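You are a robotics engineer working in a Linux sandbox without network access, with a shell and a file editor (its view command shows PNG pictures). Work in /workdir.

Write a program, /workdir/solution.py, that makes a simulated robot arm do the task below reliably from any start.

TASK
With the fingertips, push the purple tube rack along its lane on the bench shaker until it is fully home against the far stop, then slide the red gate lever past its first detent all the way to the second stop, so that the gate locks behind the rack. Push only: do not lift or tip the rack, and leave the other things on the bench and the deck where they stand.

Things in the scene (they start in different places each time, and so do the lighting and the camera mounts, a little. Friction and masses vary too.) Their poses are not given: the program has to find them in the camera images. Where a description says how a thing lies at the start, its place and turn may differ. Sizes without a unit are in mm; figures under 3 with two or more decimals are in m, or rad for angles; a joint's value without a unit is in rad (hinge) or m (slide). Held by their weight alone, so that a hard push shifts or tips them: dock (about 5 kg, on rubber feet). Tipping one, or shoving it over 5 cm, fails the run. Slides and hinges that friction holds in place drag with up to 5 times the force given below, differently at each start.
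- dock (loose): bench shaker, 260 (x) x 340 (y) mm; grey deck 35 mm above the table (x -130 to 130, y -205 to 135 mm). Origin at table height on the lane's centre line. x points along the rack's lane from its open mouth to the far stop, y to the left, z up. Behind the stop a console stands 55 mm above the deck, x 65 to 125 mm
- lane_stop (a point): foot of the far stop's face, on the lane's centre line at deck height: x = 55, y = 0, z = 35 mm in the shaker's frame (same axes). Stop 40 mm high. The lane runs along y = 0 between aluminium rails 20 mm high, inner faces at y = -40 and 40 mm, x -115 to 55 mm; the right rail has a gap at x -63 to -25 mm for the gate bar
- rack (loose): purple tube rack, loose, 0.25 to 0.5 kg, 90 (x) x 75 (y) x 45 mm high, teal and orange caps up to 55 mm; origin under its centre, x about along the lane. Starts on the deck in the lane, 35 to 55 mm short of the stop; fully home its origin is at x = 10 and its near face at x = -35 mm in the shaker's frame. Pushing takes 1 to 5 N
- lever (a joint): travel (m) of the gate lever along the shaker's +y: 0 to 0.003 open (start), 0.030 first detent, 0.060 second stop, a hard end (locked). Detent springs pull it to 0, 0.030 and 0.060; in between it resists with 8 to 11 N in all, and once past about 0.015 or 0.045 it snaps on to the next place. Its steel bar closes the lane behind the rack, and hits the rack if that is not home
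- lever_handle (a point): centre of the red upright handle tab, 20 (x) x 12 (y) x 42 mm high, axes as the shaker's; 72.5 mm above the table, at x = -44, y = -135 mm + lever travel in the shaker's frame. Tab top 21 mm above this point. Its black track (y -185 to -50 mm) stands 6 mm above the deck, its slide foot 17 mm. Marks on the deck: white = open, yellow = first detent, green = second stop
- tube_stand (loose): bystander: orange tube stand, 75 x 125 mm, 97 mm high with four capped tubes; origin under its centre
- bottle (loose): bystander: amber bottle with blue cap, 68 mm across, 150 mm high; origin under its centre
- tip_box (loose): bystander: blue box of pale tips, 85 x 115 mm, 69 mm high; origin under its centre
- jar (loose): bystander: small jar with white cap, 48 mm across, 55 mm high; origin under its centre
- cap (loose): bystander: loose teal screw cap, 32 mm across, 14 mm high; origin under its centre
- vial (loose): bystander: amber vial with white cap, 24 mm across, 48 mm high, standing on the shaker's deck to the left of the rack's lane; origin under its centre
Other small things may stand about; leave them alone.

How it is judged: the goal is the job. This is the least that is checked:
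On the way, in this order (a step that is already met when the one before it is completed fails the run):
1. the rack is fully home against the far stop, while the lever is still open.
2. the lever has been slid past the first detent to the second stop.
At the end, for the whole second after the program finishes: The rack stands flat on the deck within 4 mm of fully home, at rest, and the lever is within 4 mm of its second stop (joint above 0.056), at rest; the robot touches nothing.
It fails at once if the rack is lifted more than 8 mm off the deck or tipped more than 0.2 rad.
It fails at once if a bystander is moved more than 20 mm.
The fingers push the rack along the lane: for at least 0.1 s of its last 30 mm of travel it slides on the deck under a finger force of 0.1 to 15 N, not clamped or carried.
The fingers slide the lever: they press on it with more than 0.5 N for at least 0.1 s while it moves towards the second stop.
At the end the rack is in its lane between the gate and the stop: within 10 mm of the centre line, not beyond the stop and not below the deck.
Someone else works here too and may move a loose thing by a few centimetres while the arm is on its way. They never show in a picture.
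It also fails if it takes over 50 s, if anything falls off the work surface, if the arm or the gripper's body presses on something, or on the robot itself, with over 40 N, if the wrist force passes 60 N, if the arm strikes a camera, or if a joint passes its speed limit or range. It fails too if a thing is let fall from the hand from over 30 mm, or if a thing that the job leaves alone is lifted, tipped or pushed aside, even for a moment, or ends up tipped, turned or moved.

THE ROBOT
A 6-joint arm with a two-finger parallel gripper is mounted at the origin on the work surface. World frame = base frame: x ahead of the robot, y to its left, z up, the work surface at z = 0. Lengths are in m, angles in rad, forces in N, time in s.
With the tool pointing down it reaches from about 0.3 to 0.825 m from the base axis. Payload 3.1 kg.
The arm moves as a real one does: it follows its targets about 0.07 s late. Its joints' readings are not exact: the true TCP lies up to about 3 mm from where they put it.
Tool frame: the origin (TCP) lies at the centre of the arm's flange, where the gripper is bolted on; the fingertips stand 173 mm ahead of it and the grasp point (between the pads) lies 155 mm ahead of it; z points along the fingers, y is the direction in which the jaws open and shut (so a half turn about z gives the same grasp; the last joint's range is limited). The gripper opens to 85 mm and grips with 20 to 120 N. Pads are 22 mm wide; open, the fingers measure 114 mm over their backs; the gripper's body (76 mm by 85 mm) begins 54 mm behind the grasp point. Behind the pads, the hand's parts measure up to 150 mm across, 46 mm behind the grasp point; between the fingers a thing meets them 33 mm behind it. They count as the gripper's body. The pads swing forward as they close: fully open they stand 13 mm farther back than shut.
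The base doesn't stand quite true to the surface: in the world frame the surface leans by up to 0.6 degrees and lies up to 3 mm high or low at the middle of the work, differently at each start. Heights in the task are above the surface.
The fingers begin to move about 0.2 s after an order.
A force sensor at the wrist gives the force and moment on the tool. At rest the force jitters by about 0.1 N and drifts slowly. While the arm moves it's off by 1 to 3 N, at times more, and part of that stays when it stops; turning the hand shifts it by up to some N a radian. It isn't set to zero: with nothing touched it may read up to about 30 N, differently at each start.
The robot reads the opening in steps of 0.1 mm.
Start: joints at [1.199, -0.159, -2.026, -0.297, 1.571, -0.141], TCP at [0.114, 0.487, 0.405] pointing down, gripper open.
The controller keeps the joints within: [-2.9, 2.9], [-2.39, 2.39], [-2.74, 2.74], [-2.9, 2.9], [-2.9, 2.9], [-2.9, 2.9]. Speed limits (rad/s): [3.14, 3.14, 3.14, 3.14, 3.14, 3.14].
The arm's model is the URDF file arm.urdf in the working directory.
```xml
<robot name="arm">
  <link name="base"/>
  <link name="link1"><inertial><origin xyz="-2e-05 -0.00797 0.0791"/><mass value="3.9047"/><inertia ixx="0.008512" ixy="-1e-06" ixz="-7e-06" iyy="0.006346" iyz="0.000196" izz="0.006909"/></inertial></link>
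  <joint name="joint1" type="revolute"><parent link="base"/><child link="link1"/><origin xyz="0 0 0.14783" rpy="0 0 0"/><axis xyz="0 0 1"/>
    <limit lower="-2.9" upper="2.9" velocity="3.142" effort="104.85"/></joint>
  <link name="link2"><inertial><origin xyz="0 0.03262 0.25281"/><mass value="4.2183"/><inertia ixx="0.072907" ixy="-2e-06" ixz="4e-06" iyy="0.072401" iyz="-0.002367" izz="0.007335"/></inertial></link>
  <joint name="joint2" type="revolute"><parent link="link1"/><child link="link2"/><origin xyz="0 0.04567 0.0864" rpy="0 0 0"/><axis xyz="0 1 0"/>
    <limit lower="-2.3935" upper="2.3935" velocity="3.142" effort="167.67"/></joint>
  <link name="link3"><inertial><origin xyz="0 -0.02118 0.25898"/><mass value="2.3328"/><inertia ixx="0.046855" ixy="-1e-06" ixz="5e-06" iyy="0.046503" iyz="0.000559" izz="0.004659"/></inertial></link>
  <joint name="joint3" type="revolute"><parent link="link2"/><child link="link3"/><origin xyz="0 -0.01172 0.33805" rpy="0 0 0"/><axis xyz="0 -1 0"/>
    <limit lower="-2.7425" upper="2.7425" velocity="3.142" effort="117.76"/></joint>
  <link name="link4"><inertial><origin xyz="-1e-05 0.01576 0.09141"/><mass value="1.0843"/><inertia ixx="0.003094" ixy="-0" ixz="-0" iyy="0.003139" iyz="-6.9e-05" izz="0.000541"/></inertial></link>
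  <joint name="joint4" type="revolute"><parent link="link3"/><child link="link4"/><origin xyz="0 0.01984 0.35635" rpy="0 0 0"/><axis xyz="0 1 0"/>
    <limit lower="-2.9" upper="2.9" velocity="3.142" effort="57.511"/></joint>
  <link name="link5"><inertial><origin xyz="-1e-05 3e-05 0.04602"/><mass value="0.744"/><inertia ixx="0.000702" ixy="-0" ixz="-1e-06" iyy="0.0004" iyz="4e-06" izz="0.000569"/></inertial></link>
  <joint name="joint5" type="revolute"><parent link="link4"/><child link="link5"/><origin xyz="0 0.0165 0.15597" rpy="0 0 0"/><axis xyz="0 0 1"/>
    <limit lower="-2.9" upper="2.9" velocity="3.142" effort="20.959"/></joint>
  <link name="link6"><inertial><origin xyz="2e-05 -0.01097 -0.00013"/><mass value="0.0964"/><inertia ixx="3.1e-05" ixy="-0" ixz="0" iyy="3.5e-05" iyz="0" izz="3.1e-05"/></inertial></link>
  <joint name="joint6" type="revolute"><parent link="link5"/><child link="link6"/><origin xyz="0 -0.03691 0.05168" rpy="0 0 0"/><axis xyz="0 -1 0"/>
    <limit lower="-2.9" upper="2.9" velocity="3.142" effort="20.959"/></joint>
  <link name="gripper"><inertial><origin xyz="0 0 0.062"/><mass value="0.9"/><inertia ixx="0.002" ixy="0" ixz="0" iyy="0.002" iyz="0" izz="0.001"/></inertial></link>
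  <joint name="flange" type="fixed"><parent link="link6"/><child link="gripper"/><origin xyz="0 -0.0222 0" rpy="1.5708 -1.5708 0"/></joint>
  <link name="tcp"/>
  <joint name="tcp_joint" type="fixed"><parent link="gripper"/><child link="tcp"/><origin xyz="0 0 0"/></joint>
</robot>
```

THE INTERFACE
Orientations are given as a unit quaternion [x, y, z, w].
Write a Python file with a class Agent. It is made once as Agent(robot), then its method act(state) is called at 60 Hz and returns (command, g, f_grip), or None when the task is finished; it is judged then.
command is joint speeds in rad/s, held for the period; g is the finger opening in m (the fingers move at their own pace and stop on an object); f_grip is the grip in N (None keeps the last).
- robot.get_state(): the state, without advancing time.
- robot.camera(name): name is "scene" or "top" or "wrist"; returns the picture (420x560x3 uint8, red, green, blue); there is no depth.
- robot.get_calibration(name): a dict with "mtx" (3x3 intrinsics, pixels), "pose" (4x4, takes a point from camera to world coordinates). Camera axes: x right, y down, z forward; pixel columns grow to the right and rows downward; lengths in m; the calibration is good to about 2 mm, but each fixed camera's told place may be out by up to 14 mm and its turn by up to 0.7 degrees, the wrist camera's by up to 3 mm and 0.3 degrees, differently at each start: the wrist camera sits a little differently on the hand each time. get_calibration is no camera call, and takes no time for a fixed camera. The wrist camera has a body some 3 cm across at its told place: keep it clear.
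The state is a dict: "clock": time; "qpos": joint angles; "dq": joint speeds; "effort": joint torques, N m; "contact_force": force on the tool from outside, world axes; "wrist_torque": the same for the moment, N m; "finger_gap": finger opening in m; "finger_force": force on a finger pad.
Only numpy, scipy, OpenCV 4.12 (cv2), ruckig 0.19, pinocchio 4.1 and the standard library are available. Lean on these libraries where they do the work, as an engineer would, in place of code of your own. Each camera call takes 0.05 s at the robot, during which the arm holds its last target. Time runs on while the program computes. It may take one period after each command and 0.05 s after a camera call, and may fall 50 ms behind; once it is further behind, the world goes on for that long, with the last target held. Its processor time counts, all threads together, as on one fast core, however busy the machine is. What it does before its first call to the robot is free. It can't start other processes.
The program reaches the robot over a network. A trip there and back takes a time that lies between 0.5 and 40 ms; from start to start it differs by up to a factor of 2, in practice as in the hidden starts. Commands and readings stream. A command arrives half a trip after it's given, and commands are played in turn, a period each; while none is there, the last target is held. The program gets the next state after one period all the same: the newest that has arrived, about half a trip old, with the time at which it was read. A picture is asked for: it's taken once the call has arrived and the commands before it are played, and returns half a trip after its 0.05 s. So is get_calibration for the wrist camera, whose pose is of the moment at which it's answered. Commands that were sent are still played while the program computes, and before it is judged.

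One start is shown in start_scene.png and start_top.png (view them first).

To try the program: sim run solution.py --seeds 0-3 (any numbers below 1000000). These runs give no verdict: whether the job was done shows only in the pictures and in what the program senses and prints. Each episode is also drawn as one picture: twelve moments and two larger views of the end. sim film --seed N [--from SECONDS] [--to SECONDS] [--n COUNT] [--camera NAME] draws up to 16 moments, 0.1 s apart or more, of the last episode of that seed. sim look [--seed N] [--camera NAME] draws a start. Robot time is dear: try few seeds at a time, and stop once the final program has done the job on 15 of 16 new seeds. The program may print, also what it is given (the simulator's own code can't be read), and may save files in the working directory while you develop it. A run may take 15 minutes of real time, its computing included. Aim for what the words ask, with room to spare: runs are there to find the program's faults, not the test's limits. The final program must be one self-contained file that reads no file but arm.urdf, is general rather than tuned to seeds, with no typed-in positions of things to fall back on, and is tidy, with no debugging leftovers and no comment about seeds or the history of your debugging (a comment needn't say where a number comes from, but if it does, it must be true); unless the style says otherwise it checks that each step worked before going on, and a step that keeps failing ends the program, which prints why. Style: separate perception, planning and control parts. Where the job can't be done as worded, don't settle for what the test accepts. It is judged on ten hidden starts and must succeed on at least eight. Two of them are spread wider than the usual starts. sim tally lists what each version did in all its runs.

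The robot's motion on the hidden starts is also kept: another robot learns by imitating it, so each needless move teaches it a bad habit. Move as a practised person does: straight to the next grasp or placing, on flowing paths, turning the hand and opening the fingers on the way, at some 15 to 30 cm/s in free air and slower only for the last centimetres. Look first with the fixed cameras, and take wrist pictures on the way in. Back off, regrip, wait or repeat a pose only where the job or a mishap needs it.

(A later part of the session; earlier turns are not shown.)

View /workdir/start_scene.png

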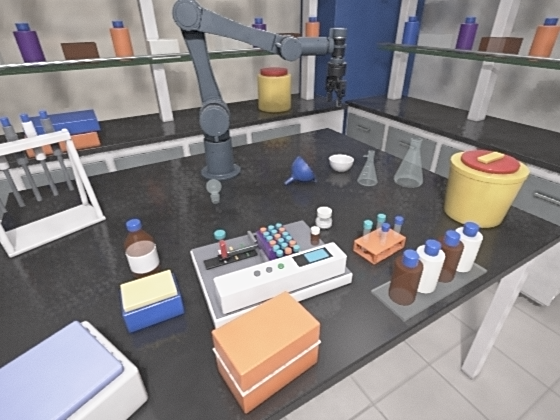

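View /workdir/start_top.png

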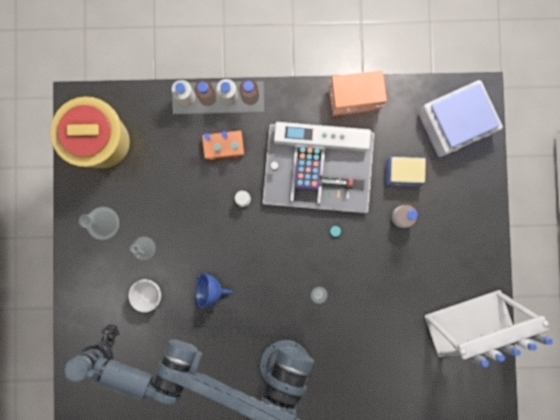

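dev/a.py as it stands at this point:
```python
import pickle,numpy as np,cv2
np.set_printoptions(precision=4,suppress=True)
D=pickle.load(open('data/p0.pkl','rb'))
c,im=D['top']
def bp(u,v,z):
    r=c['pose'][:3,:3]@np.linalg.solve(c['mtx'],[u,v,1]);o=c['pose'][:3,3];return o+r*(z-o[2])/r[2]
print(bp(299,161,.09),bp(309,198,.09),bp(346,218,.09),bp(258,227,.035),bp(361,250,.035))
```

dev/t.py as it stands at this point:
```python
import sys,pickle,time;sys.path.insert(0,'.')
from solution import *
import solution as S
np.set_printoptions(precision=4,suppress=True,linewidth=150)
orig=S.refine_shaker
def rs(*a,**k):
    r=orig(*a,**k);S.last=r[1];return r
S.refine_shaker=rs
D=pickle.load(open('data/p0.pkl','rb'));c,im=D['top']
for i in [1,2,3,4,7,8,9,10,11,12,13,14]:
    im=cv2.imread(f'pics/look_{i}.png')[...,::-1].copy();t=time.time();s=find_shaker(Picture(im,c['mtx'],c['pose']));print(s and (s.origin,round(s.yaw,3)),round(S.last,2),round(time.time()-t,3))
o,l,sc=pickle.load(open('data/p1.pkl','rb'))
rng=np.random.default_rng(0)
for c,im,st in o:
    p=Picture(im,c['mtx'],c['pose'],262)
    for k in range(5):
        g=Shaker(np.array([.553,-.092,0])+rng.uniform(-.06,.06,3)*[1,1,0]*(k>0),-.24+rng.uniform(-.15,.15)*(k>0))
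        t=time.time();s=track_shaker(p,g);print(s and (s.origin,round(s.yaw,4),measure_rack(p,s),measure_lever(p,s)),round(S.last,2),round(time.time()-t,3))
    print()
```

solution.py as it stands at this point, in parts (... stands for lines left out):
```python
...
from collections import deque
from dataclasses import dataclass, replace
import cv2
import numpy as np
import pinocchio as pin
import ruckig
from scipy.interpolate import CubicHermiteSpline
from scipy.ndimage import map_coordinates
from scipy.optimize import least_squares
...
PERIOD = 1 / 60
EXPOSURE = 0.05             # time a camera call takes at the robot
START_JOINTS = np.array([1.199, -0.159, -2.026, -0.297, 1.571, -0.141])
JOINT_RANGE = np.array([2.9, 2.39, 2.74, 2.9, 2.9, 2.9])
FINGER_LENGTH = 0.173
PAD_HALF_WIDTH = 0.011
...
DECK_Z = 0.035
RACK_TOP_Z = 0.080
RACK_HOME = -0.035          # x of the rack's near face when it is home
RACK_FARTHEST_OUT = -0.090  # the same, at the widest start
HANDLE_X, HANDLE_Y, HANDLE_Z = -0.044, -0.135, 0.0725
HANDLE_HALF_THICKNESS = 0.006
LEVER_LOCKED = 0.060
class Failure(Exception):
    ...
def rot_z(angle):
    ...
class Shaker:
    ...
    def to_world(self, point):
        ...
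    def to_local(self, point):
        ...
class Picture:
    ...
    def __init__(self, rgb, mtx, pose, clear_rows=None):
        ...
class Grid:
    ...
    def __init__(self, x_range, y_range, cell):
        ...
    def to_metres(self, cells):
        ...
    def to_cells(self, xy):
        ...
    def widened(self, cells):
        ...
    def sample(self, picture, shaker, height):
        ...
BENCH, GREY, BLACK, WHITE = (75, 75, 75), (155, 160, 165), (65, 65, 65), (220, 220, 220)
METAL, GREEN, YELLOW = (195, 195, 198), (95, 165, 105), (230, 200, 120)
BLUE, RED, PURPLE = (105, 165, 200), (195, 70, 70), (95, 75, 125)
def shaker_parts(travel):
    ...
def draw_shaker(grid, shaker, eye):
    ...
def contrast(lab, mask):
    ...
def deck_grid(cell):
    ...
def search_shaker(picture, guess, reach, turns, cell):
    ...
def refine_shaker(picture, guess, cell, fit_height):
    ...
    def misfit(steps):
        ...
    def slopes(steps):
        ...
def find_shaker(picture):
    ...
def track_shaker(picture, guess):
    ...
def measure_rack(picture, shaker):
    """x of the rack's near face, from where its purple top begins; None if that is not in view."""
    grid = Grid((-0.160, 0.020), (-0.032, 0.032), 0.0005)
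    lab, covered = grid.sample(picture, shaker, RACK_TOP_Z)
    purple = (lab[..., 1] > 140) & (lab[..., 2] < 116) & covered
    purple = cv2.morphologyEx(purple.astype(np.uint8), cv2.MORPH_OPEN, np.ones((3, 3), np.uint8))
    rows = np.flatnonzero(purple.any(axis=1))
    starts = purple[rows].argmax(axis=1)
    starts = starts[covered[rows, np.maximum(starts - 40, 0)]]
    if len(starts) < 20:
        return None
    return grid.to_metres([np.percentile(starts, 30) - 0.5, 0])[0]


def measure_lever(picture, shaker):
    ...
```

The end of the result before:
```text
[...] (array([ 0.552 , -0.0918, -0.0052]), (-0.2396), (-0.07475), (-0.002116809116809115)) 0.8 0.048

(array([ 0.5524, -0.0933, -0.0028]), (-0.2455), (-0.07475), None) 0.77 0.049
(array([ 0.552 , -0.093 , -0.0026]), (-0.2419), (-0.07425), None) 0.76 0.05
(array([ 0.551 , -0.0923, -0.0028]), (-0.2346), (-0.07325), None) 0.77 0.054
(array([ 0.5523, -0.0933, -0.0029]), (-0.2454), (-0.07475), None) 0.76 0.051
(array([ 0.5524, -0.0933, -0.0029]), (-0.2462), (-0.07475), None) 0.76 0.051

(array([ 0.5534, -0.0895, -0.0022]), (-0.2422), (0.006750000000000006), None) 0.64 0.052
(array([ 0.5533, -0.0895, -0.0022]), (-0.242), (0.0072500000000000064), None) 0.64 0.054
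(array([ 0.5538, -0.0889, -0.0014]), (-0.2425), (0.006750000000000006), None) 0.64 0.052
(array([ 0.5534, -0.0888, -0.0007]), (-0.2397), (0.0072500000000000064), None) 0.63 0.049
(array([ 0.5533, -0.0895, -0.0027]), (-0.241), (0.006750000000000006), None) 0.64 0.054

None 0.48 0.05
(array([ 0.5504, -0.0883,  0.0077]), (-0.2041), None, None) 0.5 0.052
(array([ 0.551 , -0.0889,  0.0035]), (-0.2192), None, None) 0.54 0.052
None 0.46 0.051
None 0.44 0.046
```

```bash
cd /workdir; python - <<'E'
s=open('solution.py').read()
s=s[:s.index('#PLAN')]+'''# A hand pose is (x, y, z, yaw) of the point between the shut fingertips, fingers pointing down.
# Both pushes are made with the leading edges of the pads, on the side of the wrist camera.

FREE_SPEED, DESCENT_SPEED, PUSH_SPEED, SEAT_SPEED = 0.28, 0.18, 0.06, 0.015
CRUISE_Z = 0.200            # fingertips over the things on the bench
CLEAR_Z = 0.125             # fingertips over the rack's caps and the lever's handle
RACK_PUSH_Z = DECK_Z + 0.022
LEVER_PUSH_Z = DECK_Z + 0.036
STANDOFF = 0.014            # gap between pads and thing as the fingers come down
SEAT_ZONE = 0.006           # slow down this far before a stop, and feel for it
OVERTRAVEL = 0.012          # give up feeling for it this far beyond
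TURN_RADIUS = 0.13          # a turn of the hand is paced as a move along this radius


def hand_pose(shaker, x, y, z, turn=0.0):
    return np.array([*shaker.to_world([x, y, z]), shaker.yaw + turn])


def behind_rack(shaker, face, z):
    """The pose, on the lane's centre line, in which the pads lead at x = face."""
    return hand_pose(shaker, face - PAD_HALF_WIDTH, 0.0, z)


def behind_handle(shaker, travel, z, turn):
    """The pose in which the pads meet the handle when the lever is at this travel."""
    y = HANDLE_Y + travel - HANDLE_HALF_THICKNESS - PAD_HALF_WIDTH
    return hand_pose(shaker, HANDLE_X, y, z, turn)


def lever_turn(shaker):
    """The quarter turn that points the pads' edges at the lever: to the left if the wrist can."""
    handle = shaker.to_world([HANDLE_X, HANDLE_Y, 0.0])
    last_joint = np.arctan2(handle[1], handle[0]) - shaker.yaw - np.pi / 2
    return np.pi / 2 if last_joint > 0.25 - JOINT_RANGE[5] else -np.pi / 2


class Stroke:
    """A straight, jerk-limited move from rest to rest."""

    def __init__(self, shift, speed):
        self.shift, self.time = shift, 0.0
        self.length = max(np.linalg.norm(shift[:3]), TURN_RADIUS * abs(shift[3]), 1e-6)
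        request, self.profile = ruckig.InputParameter(1), ruckig.Trajectory(1)
        request.current_position, request.target_position = [0.0], [self.length]
        request.max_velocity, request.max_acceleration, request.max_jerk = [speed], [0.9], [7.0]
        ruckig.Ruckig(1).calculate(request, self.profile)

    def remainder(self):
        done = self.profile.at_time(min(self.time, self.profile.duration))[0][0]
        return self.shift * (1 - done / self.length)


class Path:
    """The sum of strokes: one added before the last has ended rounds off the corner between them."""

    def __init__(self, pose):
        self.goal, self.strokes = pose, []

    def head_for(self, goal, speed):
        self.strokes.append(Stroke(goal - self.goal, speed))
        self.goal = goal

    def advance(self):
        for stroke in self.strokes:
            stroke.time += PERIOD
        self.strokes = [s for s in self.strokes if s.time < s.profile.duration]

    def halt(self):
        self.goal, self.strokes = self.pose(), []

    def pose(self):
        return self.goal - sum(stroke.remainder() for stroke in self.strokes)

    def left(self, axes=slice(0, 3)):
        """The distance still to go along these axes."""
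        return np.linalg.norm((self.goal - self.pose())[axes])


ACROSS, UPRIGHT = slice(0, 2), slice(2, 3)


# ======================================================================== control

BUMP_FORCE = 12.0           # on the way down: the fingers have landed on something
RACK_JAM_FORCE = 14.0
LEVER_JAM_FORCE = 24.0
SEAT_FORCE = 5.0            # rise in force that marks a hard stop
SEAT_TOLERANCE = 0.007      # how near to its expected place a stop has to be felt
TRIES = 3


class Arm:
    """Kinematics, and the joint speeds that take the arm's target to a hand pose."""

    def __init__(self):
        self.model = pin.buildModelFromUrdf("arm.urdf")
        self.data = self.model.createData()
        self.frame = self.model.getFrameId("tcp")
        self.target = START_JOINTS.copy()

    def flange(self, q):
        pin.framesForwardKinematics(self.model, self.data, np.asarray(q))
        return self.data.oMf[self.frame].homogeneous

    def hand(self, q):
        flange = self.flange(q)
        tip = flange[:3, 3] + FINGER_LENGTH * flange[:3, 2]
        return np.array([*tip, np.arctan2(flange[1, 0], flange[0, 0])])

    def speeds_to(self, pose):
        position = pose[:3] + (0.0, 0.0, FINGER_LENGTH)
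        rotation = rot_z(pose[3]) @ np.diag([1.0, -1.0, -1.0])
        q = self.target
        for _ in range(3):
            flange = self.flange(q)
            error = np.r_[position - flange[:3, 3], pin.log3(rotation @ flange[:3, :3].T)]
            jacobian = pin.computeFrameJacobian(self.model, self.data, q, self.frame,
                                                pin.LOCAL_WORLD_ALIGNED)
            q = q + np.linalg.solve(jacobian, error)
        speeds = (q - self.target) / PERIOD
        if np.any(np.abs(q) > JOINT_RANGE - 0.02) or np.abs(speeds).max() > 2.9:
            raise Failure("the path leaves the arm's reach")
        self.target = q
        return speeds


class Agent:
    """Runs the job as a generator that is stepped once each control period."""

    def __init__(self, robot):
        self.robot = robot
        self.arm = Arm()
        self.path = Path(self.arm.hand(self.arm.target))
        self.forces = deque(maxlen=15)
        self.state = self.shaker = None
        self.wrist_mtx = self.wrist_mount = self.clear_rows = None
        self.job = self.do_job()

    def act(self, state):
        self.state = state
        self.forces.append(state["contact_force"])
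        try:
            next(self.job)
            self.path.advance()
            return self.arm.speeds_to(self.path.pose()), 0.0, 40.0
        except StopIteration:
            print("Done: the rack is home and the gate is locked.")
        except Failure as failure:
            print(f"Stopped: {failure}.")
        return None

    # ---- senses

    def force(self, samples=3):
        """The median of the last wrist force readings, which drops their spikes."""
        return np.median(list(self.forces)[-samples:], axis=0)

    def short_of(self, pose, direction):
        """How far the fingertips still are from the pose along the direction, by the joints."""
        return (pose - self.arm.hand(self.state["qpos"]))[:3] @ direction

    def mount_wrist_camera(self):
        """With the arm at rest, learn where the camera sits and from which row it sees the hand."""
        calibration = self.robot.get_calibration("wrist")
        self.wrist_mtx = calibration["mtx"]
        self.wrist_mount = np.linalg.inv(self.arm.flange(self.state["qpos"])) @ calibration["pose"]
        tip = np.linalg.inv(self.wrist_mount) @ (PAD_HALF_WIDTH, 0.0, FINGER_LENGTH, 1.0)
        self.clear_rows = int((self.wrist_mtx @ tip[:3] / tip[2])[1]) - 8

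    def survey(self):
        """Find the shaker with the camera overhead."""
        calibration = self.robot.get_calibration("top")
        for _ in range(TRIES):
            picture = Picture(self.robot.camera("top"), calibration["mtx"], calibration["pose"])
            self.shaker = find_shaker(picture)
            if self.shaker:
                return
        raise Failure("the top camera does not show the shaker")

    def wrist_picture(self):
        """A picture on the move, posed by the joint readings from before and after it."""
        before = self.robot.get_state()
        rgb = self.robot.camera("wrist")
        after = self.robot.get_state()
        times, q, dq = ([before[key], after[key]] for key in ("clock", "qpos", "dq"))
        joints = CubicHermiteSpline(times, q, dq)(max(times[0], times[1] - EXPOSURE))
        pose = self.arm.flange(joints) @ self.wrist_mount
        return Picture(rgb, self.wrist_mtx, pose, self.clear_rows)

    def look(self):
        """Update the shaker from a wrist picture. Returns the picture if it showed the shaker."""
        picture = self.wrist_picture()
        shaker = track_shaker(picture, self.shaker)
        if shaker is None:
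            return None
        face, travel = measure_rack(picture, shaker), measure_lever(picture, shaker)
        self.shaker = replace(shaker, rack_face=shaker.rack_face if face is None else face,
                              travel=shaker.travel if travel is None else travel)
        return picture

    # ---- moves

    def until(self, distance, axes=slice(0, 3)):
        """Follow the path until no more than this distance is left along the axes."""
        while self.path.left(axes) > distance:
            yield

    def guarded_until(self, distance, direction, limit, rest, axes=slice(0, 3)):
        """As `until`, but halt and return False if the force against the direction passes the limit."""
        while self.path.left(axes) > distance:
            if (rest - self.force()) @ direction > limit:
                self.path.halt()
                return False
            yield
        return True

    def lower_to(self, pose):
        """Bring the fingertips down behind a thing. False if they land on something."""
        yield from self.until(0.012, ACROSS)
        self.path.head_for(pose, DESCENT_SPEED)
        return (yield from self.guarded_until(0.004, np.array([0.0, 0.0, -1.0]), BUMP_FORCE,
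                                              self.force(15), UPRIGHT))

    def push_to_stop(self, stop, direction, jam_force):
        """Push on to the pose `stop`, the last of it slowly. True if a hard stop is felt there."""
        along, rest = np.r_[direction, 0.0], self.force(15)
        self.path.head_for(stop - SEAT_ZONE * along, PUSH_SPEED)
        if (yield from self.guarded_until(0.001, direction, jam_force, rest)):
            self.path.head_for(stop + OVERTRAVEL * along, SEAT_SPEED)
            least = np.inf
            while self.path.left() > 0:
                load = (rest - self.force()) @ direction
                least = min(least, max(load, 0.0))
                if load > min(least + SEAT_FORCE, jam_force):
                    break
                yield
            else:
                return False
            self.path.halt()
        return abs(self.short_of(stop, direction)) < SEAT_TOLERANCE

    def lift_off(self, direction, height):
        """Ease back from what was pushed and rise; returns while the hand is still rising."""
        self.path.head_for(self.path.goal - 0.010 * np.r_[direction, 0.0], DESCENT_SPEED)
        yield from self.until(0.008)
        raised = self.path.goal.copy()
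        raised[2] = self.shaker.origin[2] + height
        self.path.head_for(raised, FREE_SPEED)

    # ---- the job

    def over_lane(self, height):
        return behind_rack(self.shaker, self.shaker.rack_face - STANDOFF, height)

    def fly_in(self):
        """Cross the bench and start down towards the lane, with a first wrist picture on the way."""
        self.path.head_for(self.over_lane(CRUISE_Z), FREE_SPEED)
        yield from self.until(0.11, ACROSS)
        self.path.head_for(self.over_lane(CLEAR_Z), 0.10)
        yield from self.until(0.025, ACROSS)
        self.look()

    def push_rack(self):
        """One try at the rack, from above the lane. Returns what went wrong, or None."""
        self.path.head_for(self.over_lane(CLEAR_Z), DESCENT_SPEED)
        yield from self.until(0.010)
        if not self.look():
            self.path.head_for(self.over_lane(CRUISE_Z), DESCENT_SPEED)
            yield from self.until(0.0)
            self.look()
            return "the wrist camera does not show the shaker"
        if self.shaker.travel > LEVER_LOCKED / 4:
            raise Failure("the gate is not open")
        forward = rot_z(self.shaker.yaw)[:, 0]
        self.path.head_for(self.over_lane(CLEAR_Z), DESCENT_SPEED)
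        if not (yield from self.lower_to(self.over_lane(RACK_PUSH_Z))):
            fault = "the fingers land on something in the lane"
        elif not (yield from self.push_to_stop(behind_rack(self.shaker, RACK_HOME, RACK_PUSH_Z),
                                               forward, RACK_JAM_FORCE)):
            fault = "the rack does not come home"
        else:
            fault = None
        yield from self.lift_off(forward, CLEAR_Z)
        yield from self.until(0.040 if fault is None else 0.010, UPRIGHT)
        return fault

    def slide_lever(self):
        """One try at the lever, from above the deck. Returns what went wrong, or None."""
        turn = lever_turn(self.shaker)

        def start(height):
            return behind_handle(self.shaker, self.shaker.travel - STANDOFF, height, turn)

        self.path.head_for(start(CLEAR_Z), FREE_SPEED)
        yield from self.until(0.008, ACROSS)
        self.look()
        left = rot_z(self.shaker.yaw)[:, 1]
        self.path.head_for(start(CLEAR_Z), DESCENT_SPEED)
        if not (yield from self.lower_to(start(LEVER_PUSH_Z))):
            fault = "the fingers land on something behind the lever"
        elif not (yield from self.push_to_stop(
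                behind_handle(self.shaker, LEVER_LOCKED, LEVER_PUSH_Z, turn), left, LEVER_JAM_FORCE)):
            fault = "the lever does not reach its second stop"
        else:
            fault = None
            self.shaker = replace(self.shaker, travel=LEVER_LOCKED)
        yield from self.lift_off(left, CLEAR_Z + 0.03)
        yield from self.until(0.0)
        if self.look() and self.shaker.travel < LEVER_LOCKED - 0.007:
            fault = fault or "the lever is seen short of its second stop"
        return fault

    def persist(self, step):
        for _ in range(TRIES):
            fault = yield from step()
            if fault is None:
                return
            print(f"Mishap: {fault}.")
        raise Failure(fault)

    def do_job(self):
        self.mount_wrist_camera()
        self.survey()
        yield from self.fly_in()
        yield from self.persist(self.push_rack)
        yield from self.persist(self.slide_lever)
'''
s=s.replace("(lab[..., 1] > 140) & (lab[..., 2] < 116)","(lab[..., 1] > 135) & (lab[..., 2] < 119)")
open('solution.py','w').write(s)
E
cat > dev/wrap.py <<'E'

import pickle,time,os
_A=Agent; _L={'st':[],'pic':[],'ev':[]}
_rs=refine_shaker
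def refine_shaker(*a,**k):
    r=_rs(*a,**k);_L['corr']=r[1];return r
_P=Picture.__init__
def _pi(s,*a):
    _P(s,*a);_L['pic'].append(a)
Picture.__init__=_pi
def _f(s): return f"o={np.round(s.origin*1000,1)} yaw={s.yaw:.3f} face={s.rack_face*1000:.1f} tr={s.travel*1000:.1f}"
class Agent(_A):
    def survey(s):
        _A.survey(s);print('top',_f(s.shaker),round(_L['corr'],2));_L['ev'].append((s.state['clock'],None,s.shaker))
    def look(s):
        t=time.process_time();g=s.shaker;r=_A.look(s);print('look t=%.2f'%s.state['clock'],bool(r),_f(s.shaker),round(_L['corr'],2),round(time.process_time()-t,3));_L['ev'].append((s.state['clock'],g,s.shaker));return r
    def push_to_stop(s,stop,d,j):
        t0=s.state['clock'];r=yield from _A.push_to_stop(s,stop,d,j)
        print('push %.2f-%.2f'%(t0,s.state['clock']),r,'short %.1f'%(1000*s.short_of(stop,d)));return r
    def act(s,st):
        r=_A.act(s,st);_L['st'].append((st,s.path.pose(),s.arm.hand(st['qpos'])))
        if r is None:
            _L['ev']=[(t,g and vars(g),vars(h)) for t,g,h in _L['ev']]
            _L['end']=[s.robot.camera('scene'),s.robot.camera('top')] if 0 else None
            n='data/run_%d.pkl'%(time.time()*10%1e7);pickle.dump(_L,open(n,'wb'));print(n)
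        return r
E
cat > dev/go.sh <<'E'
cd /workdir; cat solution.py dev/wrap.py > dev/logged.py; sim run dev/logged.py --seeds $1
E
OMP_NUM_THREADS=1 python dev/t.py | sed 's/np.float64//g' | tail -24|awk 'NR%6==1'; sh dev/go.sh 0
```

```text
(array([ 0.5521, -0.0917, -0.0055]), (-0.2407), (-0.07525), (-0.00230272596843617)) 0.79 0.055
(array([ 0.5524, -0.0933, -0.0028]), (-0.2455), (-0.07525), None) 0.77 0.056
(array([ 0.5534, -0.0895, -0.0022]), (-0.2422), (-0.012250000000000011), None) 0.64 0.052
None 0.48 0.049
seed 0: ran (12.22 s, 0.27 s of it while the program computed)
  peaks (forces smoothed over 0.04 s; joint_speed as a share of its limit): {'wrist_N': 36.19, 'joint_speed': 0.8}
  printed:
    top o=[561.5 -87.4   0. ] yaw=-0.249 face=-90.0 tr=0.0 0.8
    look t=2.71 True o=[552.8 -92.1  -1.7] yaw=-0.240 face=-75.2 tr=0.0 0.81 0.049
    look t=3.26 True o=[552.2 -92.3  -4.9] yaw=-0.241 face=-75.8 tr=-2.2 0.74 0.05
    push 3.91-5.53 True short -1.9
    look t=6.94 True o=[554.1 -90.8  -1.9] yaw=-0.231 face=-75.8 tr=-1.5 0.65 0.059
    push 7.58-9.86 True short -2.6
    look t=10.76 True o=[ 5.549e+02 -9.070e+01 -3.000e-01] yaw=-0.241 face=-36.8 tr=57.8 0.75 0.05
    Done: the rack is home and the gate is locked.
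    data/run_2143268.pkl
seed 0 drawn, picture: /workdir/pics/film_3_0.png
1 run
```

View /workdir/pics/film_3_0.png

```bash
cd /workdir; python -c "import matplotlib" ; cat > dev/v.py <<'E'
import sys,pickle,numpy as np,cv2;sys.path.insert(0,'.')
from solution import *
np.set_printoptions(precision=1,suppress=True,linewidth=170)
L=pickle.load(open(sys.argv[1],'rb'));sh=Shaker(**L['ev'][2][2]);R=rot_z(sh.yaw)
t0,t1,k=map(float,sys.argv[2:5]);f0=None
for st,p,h in L['st'][::int(k)]:
    if t0<st['clock']<t1:
        f0=st['contact_force'] if f0 is None else f0
        print('%.2f'%st['clock'],sh.to_local(p[:3])*1000,sh.to_local(h[:3])*1000,(st['contact_force']-f0)@R,'%.2f'%abs(st['dq']).max())
ims=[p[0][...,::-1] for p in L['pic']];ims+=[ims[0]*0]*(-len(ims)%3)
cv2.imwrite('m.png',np.vstack([np.hstack(ims[i:i+3]) for i in range(0,len(ims),3)]))
E
python dev/v.py data/run_2143268.pkl 2.3 10.4 3
```

View /workdir/m.png

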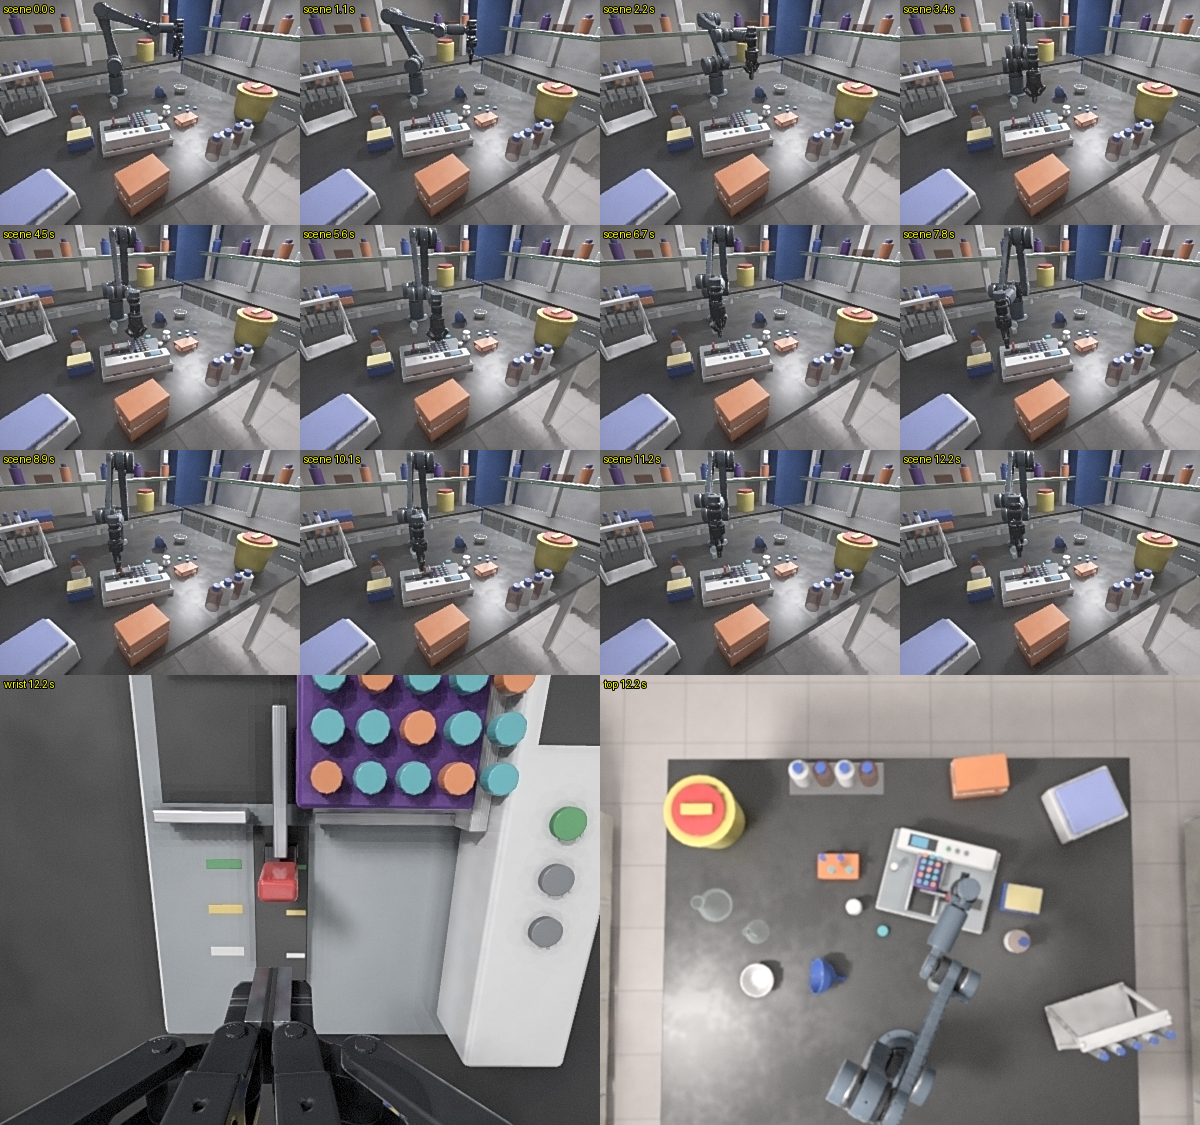

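```text
2.31 [-195.8   95.2  211.1] [-222.4  118.3  209.7] [0. 0. 0.] 0.65
2.36 [-185.9   85.4  210.4] [-212.5  108.6  209. ] [-0.2 -0.6 -1.3] 0.62
2.41 [-175.9   75.5  209.7] [-202.5   99.   208.4] [ 1.  -0.7 -1.2] 0.61
2.46 [-166.    65.7  208.4] [-192.5   89.3  207.7] [ 0.2 -0.9 -1.4] 0.59
2.51 [-156.    55.9  205.6] [-182.5   79.6  207. ] [-0.2 -1.9 -1.6] 0.56
2.56 [-146.1   46.1  201.1] [-172.4   70.   206.1] [ 0.3 -1.1 -0.1] 0.58
2.61 [-136.4   36.6  195.6] [-162.1   60.4  204. ] [ 0.4 -1.5 -0.6] 0.64
2.66 [-127.7   28.1  190. ] [-152.1   50.7  200.1] [ 0.7 -1.2 -0.4] 0.70
2.71 [-120.5   20.9  184.5] [-142.6   41.2  194.7] [ 0.5 -0.9 -1.5] 0.71
2.84 [-114.7   15.2  179. ] [-127.9   19.2  182.6] [ 1.  -2.5 -2.9] 0.19
2.89 [-109.6   10.2  173.5] [-123.8   22.6  183.3] [ 0.3 -0.9  1.6] 0.41
2.94 [-105.4    6.   167.9] [-117.9   19.2  180.2] [ 1.5 -0.9  0.3] 0.52
2.99 [-102.4    2.9  162.4] [-113.2   11.3  174. ] [ 0.6 -2.9 -1. ] 0.50
3.04 [-100.5    1.   157. ] [-109.     4.1  168.1] [ 0.5 -9.7 -0.7] 0.44
3.09 [-99.8   0.3 151.9] [-105.2    2.4  163.4] [ 0.6 -0.4 -1.3] 0.43
3.14 [-99.7   0.2 146.8] [-101.4   -0.2  160. ] [ 1.1 -1.8 -1. ] 0.43
3.19 [-99.7   0.2 141.8] [-99.   -2.  156.5] [ 1.1 -1.8  0. ] 0.39
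3.24 [-99.7   0.2 136.9] [-98.6  -2.1 151.5] [ 0.9 -1.8 -0.8] 0.37
3.38 [-99.8   0.2 132.2] [-99.4  -2.1 139.7] [-0.  -2.1 -2.6] 0.10
3.42 [-100.     0.2  127.4] [-98.5  -2.  139.3] [ 0.2 -1.9  0.4] 0.27
3.48 [-100.4    0.1  122.2] [-97.8  -1.9 136.6] [ 1.  -1.4  0.4] 0.31
3.52 [-100.7    0.   116.2] [-98.9  -1.8 130.7] [ 0.8 -1.6 -1.8] 0.35
3.58 [-100.7   -0.   109. ] [-99.4  -1.7 125.3] [ 0.6 -1.8 -0.9] 0.43
3.62 [-100.7   -0.   100.5] [-99.5  -1.7 119.5] [ 0.2 -2.  -1.2] 0.50
3.67 [-100.7   -0.    91.6] [-99.4  -1.7 112.7] [ 0.1 -1.9 -0.4] 0.61
3.73 [-100.7   -0.    82.6] [-99.4  -1.7 104.5] [-0.  -1.9 -0.5] 0.67
3.77 [-100.7   -0.    74. ] [-99.5  -1.7  95.4] [ 0.8 -2.  -0.5] 0.71
3.83 [-100.7   -0.    66.7] [-99.7  -1.7  86.3] [ 1.3 -1.6 -0.8] 0.71
3.88 [-100.7   -0.    61.4] [-99.9  -1.7  77.5] [ 1.  -1.2 -1. ] 0.65
3.92 [-100.7   -0.    58.4] [-100.2   -1.7   69.6] [ 0.2 -1.5 -2. ] 0.53
3.98 [-100.1   -0.    57.2] [-100.5   -1.7   63.6] [ 0.4 -1.7 -1.9] 0.37
4.03 [-98.1  -0.   57. ] [-100.5   -1.7   59.9] [ 0.  -1.5 -1.7] 0.21
4.08 [-95.3   0.   57. ] [-99.9  -1.5  58.2] [ 1.  -1.5 -0.5] 0.12
4.12 [-92.3   0.   57. ] [-100.2   -1.3   56.1] [ 0.  -2.2 -1.2] 0.15
4.17 [-89.3  -0.   57. ] [-99.1  -1.1  54.6] [-0.3 -1.8 -1.9] 0.16
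4.22 [-86.3  -0.   57. ] [-95.3  -1.1  55.3] [ 0.8 -2.  -0.7] 0.22
4.28 [-83.3  -0.   57. ] [-91.3  -1.4  56.1] [ 0.8 -1.8 -0.6] 0.21
4.33 [-80.3   0.   57. ] [-87.4  -1.5  56.8] [ 0.2 -1.9 -1. ] 0.21
4.38 [-77.3   0.   57. ] [-83.8  -1.3  57.2] [ 0.2 -1.3 -0.7] 0.20
4.42 [-74.3  -0.   57. ] [-81.   -1.2  57. ] [-1.6 -1.9  0.2] 0.19
4.47 [-71.3  -0.   57. ] [-78.   -1.   56.9] [-0.7 -1.2 -0. ] 0.20
4.53 [-68.3  -0.   57. ] [-75.   -0.9  56.9] [-0.8 -1.2  0.4] 0.19
4.58 [-65.3  -0.   57. ] [-72.   -0.7  56.9] [-1.  -1.5  0.4] 0.19
4.62 [-62.3   0.   57. ] [-68.9  -0.5  56.9] [-0.7 -1.9  0.6] 0.19
4.67 [-59.3  -0.   57. ] [-66.   -0.3  56.8] [-0.9 -2.   0.3] 0.19
4.72 [-56.3   0.   57. ] [-63.   -0.2  56.7] [-0.9 -1.6  0.5] 0.19
4.78 [-53.7   0.   57. ] [-60.   -0.2  56.7] [-1.1 -2.1  0.6] 0.19
4.83 [-52.3   0.   57. ] [-57.1  -0.1  56.7] [-0.7 -1.6  0.1] 0.19
4.88 [-51.7   0.   57. ] [-54.4  -0.1  56.7] [-0.2 -1.9 -0. ] 0.14
4.92 [-50.9  -0.   57. ] [-52.8  -0.1  56.7] [-0.3 -1.6  0.2] 0.08
4.97 [-50.2   0.   57. ] [-52.   -0.1  56.7] [-1.  -1.8  0.5] 0.05
5.03 [-49.4   0.   57. ] [-51.2  -0.   56.7] [-1.1 -1.6  0.6] 0.04
5.08 [-48.7  -0.   57. ] [-50.5  -0.   56.7] [-0.9 -1.8  0.5] 0.05
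5.12 [-47.9   0.   57. ] [-49.8  -0.   56.7] [-1.4 -1.8  0.5] 0.05
5.17 [-47.2  -0.   57. ] [-49.1  -0.   56.7] [-1.1 -2.1  0.5] 0.04
5.22 [-46.4  -0.   57. ] [-48.3  -0.   56.7] [-0.8 -1.8  0.7] 0.05
5.28 [-45.7   0.   57. ] [-47.6  -0.   56.7] [-1.  -1.9  0.6] 0.05
5.33 [-44.9  -0.   57. ] [-46.8  -0.   56.7] [-0.9 -1.6  0.3] 0.05
5.38 [-44.2  -0.   57. ] [-46.1  -0.   56.7] [-1.1 -1.4  0.6] 0.05
5.42 [-43.4   0.   57. ] [-45.3  -0.   56.7] [-1.  -1.6  0.5] 0.05
5.47 [-42.7  -0.   57. ] [-44.6  -0.   56.7] [-1.  -1.7  0.6] 0.05
5.53 [-42.2   0.   57. ] [-44.1   0.2  56.6] [-11.3  -1.5   8.9] 0.05
5.58 [-42.5   0.   57. ] [-44.    0.2  56.5] [-23.5  -5.5  18.3] 0.03
5.62 [-44.  -0.  57.] [-44.    0.2  56.5] [-28.   -4.1  22.3] 0.02
5.67 [-46.5  -0.   57. ] [-44.    0.2  56.5] [-27.7  -4.   22.5] 0.01
5.72 [-49.3  -0.   57.7] [-44.    0.2  56.5] [-24.2  -4.   18.4] 0.01
5.78 [-51.3  -0.   59.8] [-44.6   0.4  56.5] [ 2.2 -1.5 -0.5] 0.10
5.83 [-52.1  -0.   64. ] [-47.2   0.3  56.3] [ 0.8 -1.9 -1.8] 0.15
5.88 [-52.2  -0.   70.5] [-49.2   0.5  58.1] [ 0.6 -1.8 -1.4] 0.25
5.92 [-52.2  -0.   78.9] [-50.6   0.5  61.9] [ 0.7 -1.6 -1.1] 0.34
5.97 [-52.2  -0.   88.4] [-51.9   0.6  67.4] [ 1.4 -1.9 -0.4] 0.48
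6.03 [-52.2  -0.3  98.2] [-54.3   0.8  73.3] [-0.1 -1.2 -1.6] 0.62
6.08 [-52.1  -1.5 107.3] [-55.2   0.8  81.5] [-0.  -1.1 -1.6] 0.65
6.12 [-52.   -4.4 114.8] [-54.7   0.8  91.7] [ 0.4 -1.3 -0.7] 0.64
6.17 [-51.8  -9.1 120.3] [-54.2   0.7 101.5] [ 0.2 -2.   0.6] 0.59
6.22 [-51.4 -15.7 123.5] [-53.8   0.7 109.8] [ 0.2 -2.5  0.1] 0.76
6.28 [-51.  -24.1 124.8] [-53.5   0.9 116.1] [-0.2  9.2  0.2] 1.15
6.33 [-50.5 -34.2 125. ] [-52.9  -6.6 119.9] [ 0.  -2.4  1. ] 1.55
6.38 [-50.  -45.4 125. ] [-52.6 -14.  121.6] [ 0.8 -0.5 -0.6] 1.94
6.42 [-49.4 -56.9 125. ] [-52.2 -23.5 121.8] [-0.5 -1.3 -1.6] 2.24
6.47 [-48.9 -68.5 125. ] [-51.9 -34.4 121.8] [-0.6 -0.8 -1.2] 2.42
6.53 [-48.3 -80.  125. ] [-50.9 -45.8 122.8] [-0.4 -1.7 -1.2] 2.49
6.58 [-47.7 -91.5 125. ] [-49.8 -57.4 124.1] [-0.7 -1.  -0.5] 2.50
6.62 [ -47.2 -103.1  125. ] [-48.8 -69.  124.6] [-0.5 -0.3 -0.6] 2.51
6.67 [ -46.6 -114.6  125. ] [-48.  -80.5 124.8] [ 0.1 -0.2 -0.4] 2.51
6.72 [ -46.1 -126.1  125. ] [-47.3 -92.1 124.8] [ 0.2  0.2 -0.2] 2.50
6.78 [ -45.5 -137.   125. ] [ -46.7 -103.6  124.7] [-0.9 -0.1 -1.2] 2.49
6.83 [ -45.  -146.7  125. ] [ -45.9 -115.   124.8] [ 0.1  0.1 -0.7] 2.43
6.88 [ -44.7 -154.6  125. ] [ -45.2 -126.1  124.8] [-0.3  0.1  0.3] 2.25
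6.92 [ -44.4 -160.6  125. ] [ -44.7 -136.6  124.8] [-2.2  0.4  0. ] 1.94
7.11 [ -44.1 -164.8  124.9] [ -44.6 -156.7  124.8] [-1.8  1.3 -0.6] 0.11
7.16 [ -43.3 -166.7  124.5] [ -44.  -155.2  124.7] [-2.   1.3 -0.1] 0.50
7.21 [ -42.2 -166.9  122.8] [ -43.  -155.   124.7] [-2.3  1.4 -0.7] 0.58
7.26 [ -41.3 -166.3  118.7] [ -42.9 -159.5  124.3] [-2.   0.5 -0.7] 0.38
7.31 [ -40.9 -166.1  112.1] [ -43.1 -162.9  122.4] [-1.8  0.4 -0.1] 0.19
7.36 [ -40.9 -166.1  104. ] [ -42.6 -165.8  119. ] [-3.9 -4.8 -0.7] 0.31
7.41 [ -40.9 -166.1   95.6] [ -39.5 -164.8  115.3] [-1.7  0.7  0.3] 0.49
7.46 [ -40.9 -166.1   87.7] [ -37.6 -163.9  109.3] [-1.6  1.1  0.7] 0.52
7.51 [ -40.9 -166.1   81.2] [ -37.6 -162.5  100.3] [-2.2  0.9 -1.3] 0.51
7.56 [ -40.9 -166.1   76.9] [ -37.8 -161.3   91.7] [-1.6  1.5 -1.7] 0.47
7.61 [ -40.9 -165.9   74.8] [ -37.8 -160.6   84.7] [-1.6  0.9 -2. ] 0.37
7.66 [ -40.9 -164.9   74.1] [ -38.1 -160.9   79.6] [-2.   0.4 -1.9] 0.25
7.71 [ -40.9 -162.6   74. ] [ -38.2 -161.    76.8] [-2.   0.7 -1.6] 0.15
7.76 [ -40.9 -159.6   74. ] [ -38.6 -161.    75.6] [-1.8  0.9 -1.2] 0.07
7.81 [ -41.  -156.6   74. ] [ -39.1 -161.1   75.3] [-1.6  0.5 -0.7] 0.10
7.86 [ -41.  -153.6   74. ] [ -40.  -160.4   74.3] [-1.5  0.4 -0.3] 0.11
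7.91 [ -41.  -150.6   74. ] [ -41.1 -159.    73. ] [-2.1  0.9 -0.7] 0.11
7.96 [ -41.1 -147.6   74. ] [ -41.9 -157.2   72. ] [-1.9  0.3 -1. ] 0.11
8.01 [ -41.1 -144.6   74. ] [ -42.5 -154.9   71.4] [-2.1 -0.3 -1.3] 0.12
8.06 [ -41.1 -141.6   74. ] [ -42.6 -152.    71.6] [-1.8  1.1 -1.3] 0.13
8.11 [ -41.2 -138.6   74. ] [ -42.4 -148.5   72. ] [-1.8  0.5 -0.7] 0.13
8.16 [ -41.2 -135.6   74. ] [ -42.7 -147.6   72.3] [  4.8 -12.3  -9. ] 0.10
8.21 [ -41.2 -132.6   74. ] [ -42.9 -146.2   72.4] [  4.9 -15.6 -10.3] 0.10
8.26 [ -41.2 -129.6   74. ] [ -43.1 -143.8   72.4] [  3.1 -16.   -8.5] 0.10
8.31 [ -41.3 -126.6   74. ] [ -43.2 -141.4   72.4] [  2.7 -17.3  -8.8] 0.10
8.36 [ -41.3 -123.6   74. ] [ -43.3 -138.8   72.4] [  1.9 -18.3  -8.1] 0.11
8.41 [ -41.3 -120.6   74. ] [ -43.4 -136.2   72.4] [  1.  -18.2  -7.6] 0.10
8.46 [ -41.4 -117.6   74. ] [ -43.4 -133.    72.4] [ -0.7 -14.4  -5.7] 0.13
8.51 [ -41.4 -114.6   74. ] [ -43.3 -128.2   72.4] [-2.4 -6.8 -3.5] 0.16
8.56 [ -41.4 -111.6   74. ] [ -43.3 -124.8   72.4] [-1.5 -8.  -3.5] 0.12
8.61 [ -41.5 -108.6   74. ] [ -43.3 -121.6   72.4] [-1.3 -8.3 -4. ] 0.12
8.66 [ -41.5 -105.6   74. ] [ -43.3 -118.4   72.3] [-0.9 -7.6 -4.3] 0.11
8.71 [ -41.5 -102.6   74. ] [ -43.3 -115.9   72.4] [ -0.7 -12.1  -4.4] 0.11
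8.76 [-41.5 -99.7  74. ] [ -43.3 -114.    72.5] [  0.5 -15.2  -5.9] 0.11
8.81 [-41.6 -97.5  74. ] [ -43.3 -111.6   72.5] [  0.3 -16.7  -6.6] 0.11
8.86 [-41.6 -96.5  74. ] [ -43.3 -109.1   72.6] [  0.1 -17.4  -6.9] 0.09
8.91 [-41.6 -95.7  74. ] [ -43.3 -106.9   72.6] [  0.3 -16.9  -6.2] 0.07
8.96 [-41.6 -95.   74. ] [ -43.3 -105.4   72.6] [ -0.1 -15.6  -5.7] 0.05
9.01 [-41.6 -94.2  74. ] [ -43.2 -104.1   72.5] [ -0.6 -13.   -4.6] 0.05
9.06 [-41.6 -93.5  74. ] [ -43.2 -102.5   72.5] [ -1.7 -10.   -3.9] 0.06
9.11 [-41.6 -92.7  74. ] [ -43.2 -100.9   72.5] [-2.2 -6.7 -3.1] 0.06
9.16 [-41.6 -92.   74. ] [-43.1 -99.5  72.5] [-2.  -5.  -2.6] 0.04
9.21 [-41.6 -91.2  74. ] [-43.1 -98.2  72.5] [-2.7 -5.1 -2.6] 0.03
9.26 [-41.6 -90.5  74. ] [-43.1 -97.2  72.5] [-2.6 -4.5 -2.1] 0.03
9.31 [-41.6 -89.7  74. ] [-43.1 -96.2  72.5] [-2.6 -4.7 -2.2] 0.03
9.36 [-41.7 -89.   74. ] [-43.1 -95.2  72.5] [-2.6 -4.2 -2.4] 0.03
9.41 [-41.7 -88.2  74. ] [-43.1 -94.2  72.5] [-2.8 -4.5 -2.2] 0.03
9.46 [-41.7 -87.5  74. ] [-43.  -93.3  72.5] [-2.7 -4.6 -2.5] 0.03
9.51 [-41.7 -86.7  74. ] [-43.  -92.4  72.5] [-2.6 -4.4 -2.9] 0.03
9.56 [-41.7 -86.   74. ] [-43.  -91.5  72.5] [-2.3 -4.4 -2.9] 0.03
9.61 [-41.7 -85.2  74. ] [-43.  -90.6  72.5] [-2.1 -4.6 -2.6] 0.03
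9.66 [-41.7 -84.5  74. ] [-43.  -89.9  72.5] [-1.6 -5.7 -3.6] 0.03
9.71 [-41.7 -83.7  74. ] [-43.1 -89.2  72.5] [-1.5 -6.1 -4.2] 0.03
9.76 [-41.7 -83.   74. ] [-43.1 -88.6  72.5] [-1.1 -6.6 -4.2] 0.03
9.81 [-41.7 -82.2  74. ] [-43.1 -88.   72.5] [-1.  -7.2 -4.3] 0.03
9.86 [-41.7 -81.7  74. ] [-43.1 -87.9  72.5] [ -0.6 -10.1  -4.9] 0.03
9.91 [-41.7 -82.1  74. ] [-43.1 -87.8  72.5] [ -0.5 -12.7  -5.8] 0.03
9.96 [-41.7 -83.5  74. ] [-43.1 -87.8  72.5] [ -0.4 -13.4  -5.8] 0.01
10.01 [-41.7 -86.1  74.1] [-43.1 -87.8  72.5] [ -0.5 -13.3  -5.8] 0.00
10.06 [-41.7 -88.8  74.7] [-43.1 -87.8  72.5] [ -0.3 -12.2  -5.7] 0.02
10.11 [-41.6 -90.9  76.8] [-43.1 -88.   72.5] [-0.4 -4.8 -4.7] 0.09
10.16 [-41.6 -91.7  81. ] [-43.  -88.2  72.7] [-2.2  1.1 -2.2] 0.10
10.21 [-41.6 -91.7  87.5] [-42.9 -89.3  74.7] [-1.6  0.4 -0.8] 0.19
10.26 [-41.6 -91.7  96.2] [-44.5 -89.7  77. ] [-2.7  0.4 -2.7] 0.37
10.31 [-41.6 -91.7 106.5] [-45.2 -89.7  82.1] [-2.1  0.1 -2.3] 0.49
10.36 [-41.6 -91.7 117.6] [-45.  -89.8  90.4] [-1.7 -0.1 -1.9] 0.61
Traceback (most recent call last):
  File "<string>", line 1, in <module>
    import matplotlib
ModuleNotFoundError: No module named 'matplotlib'
```

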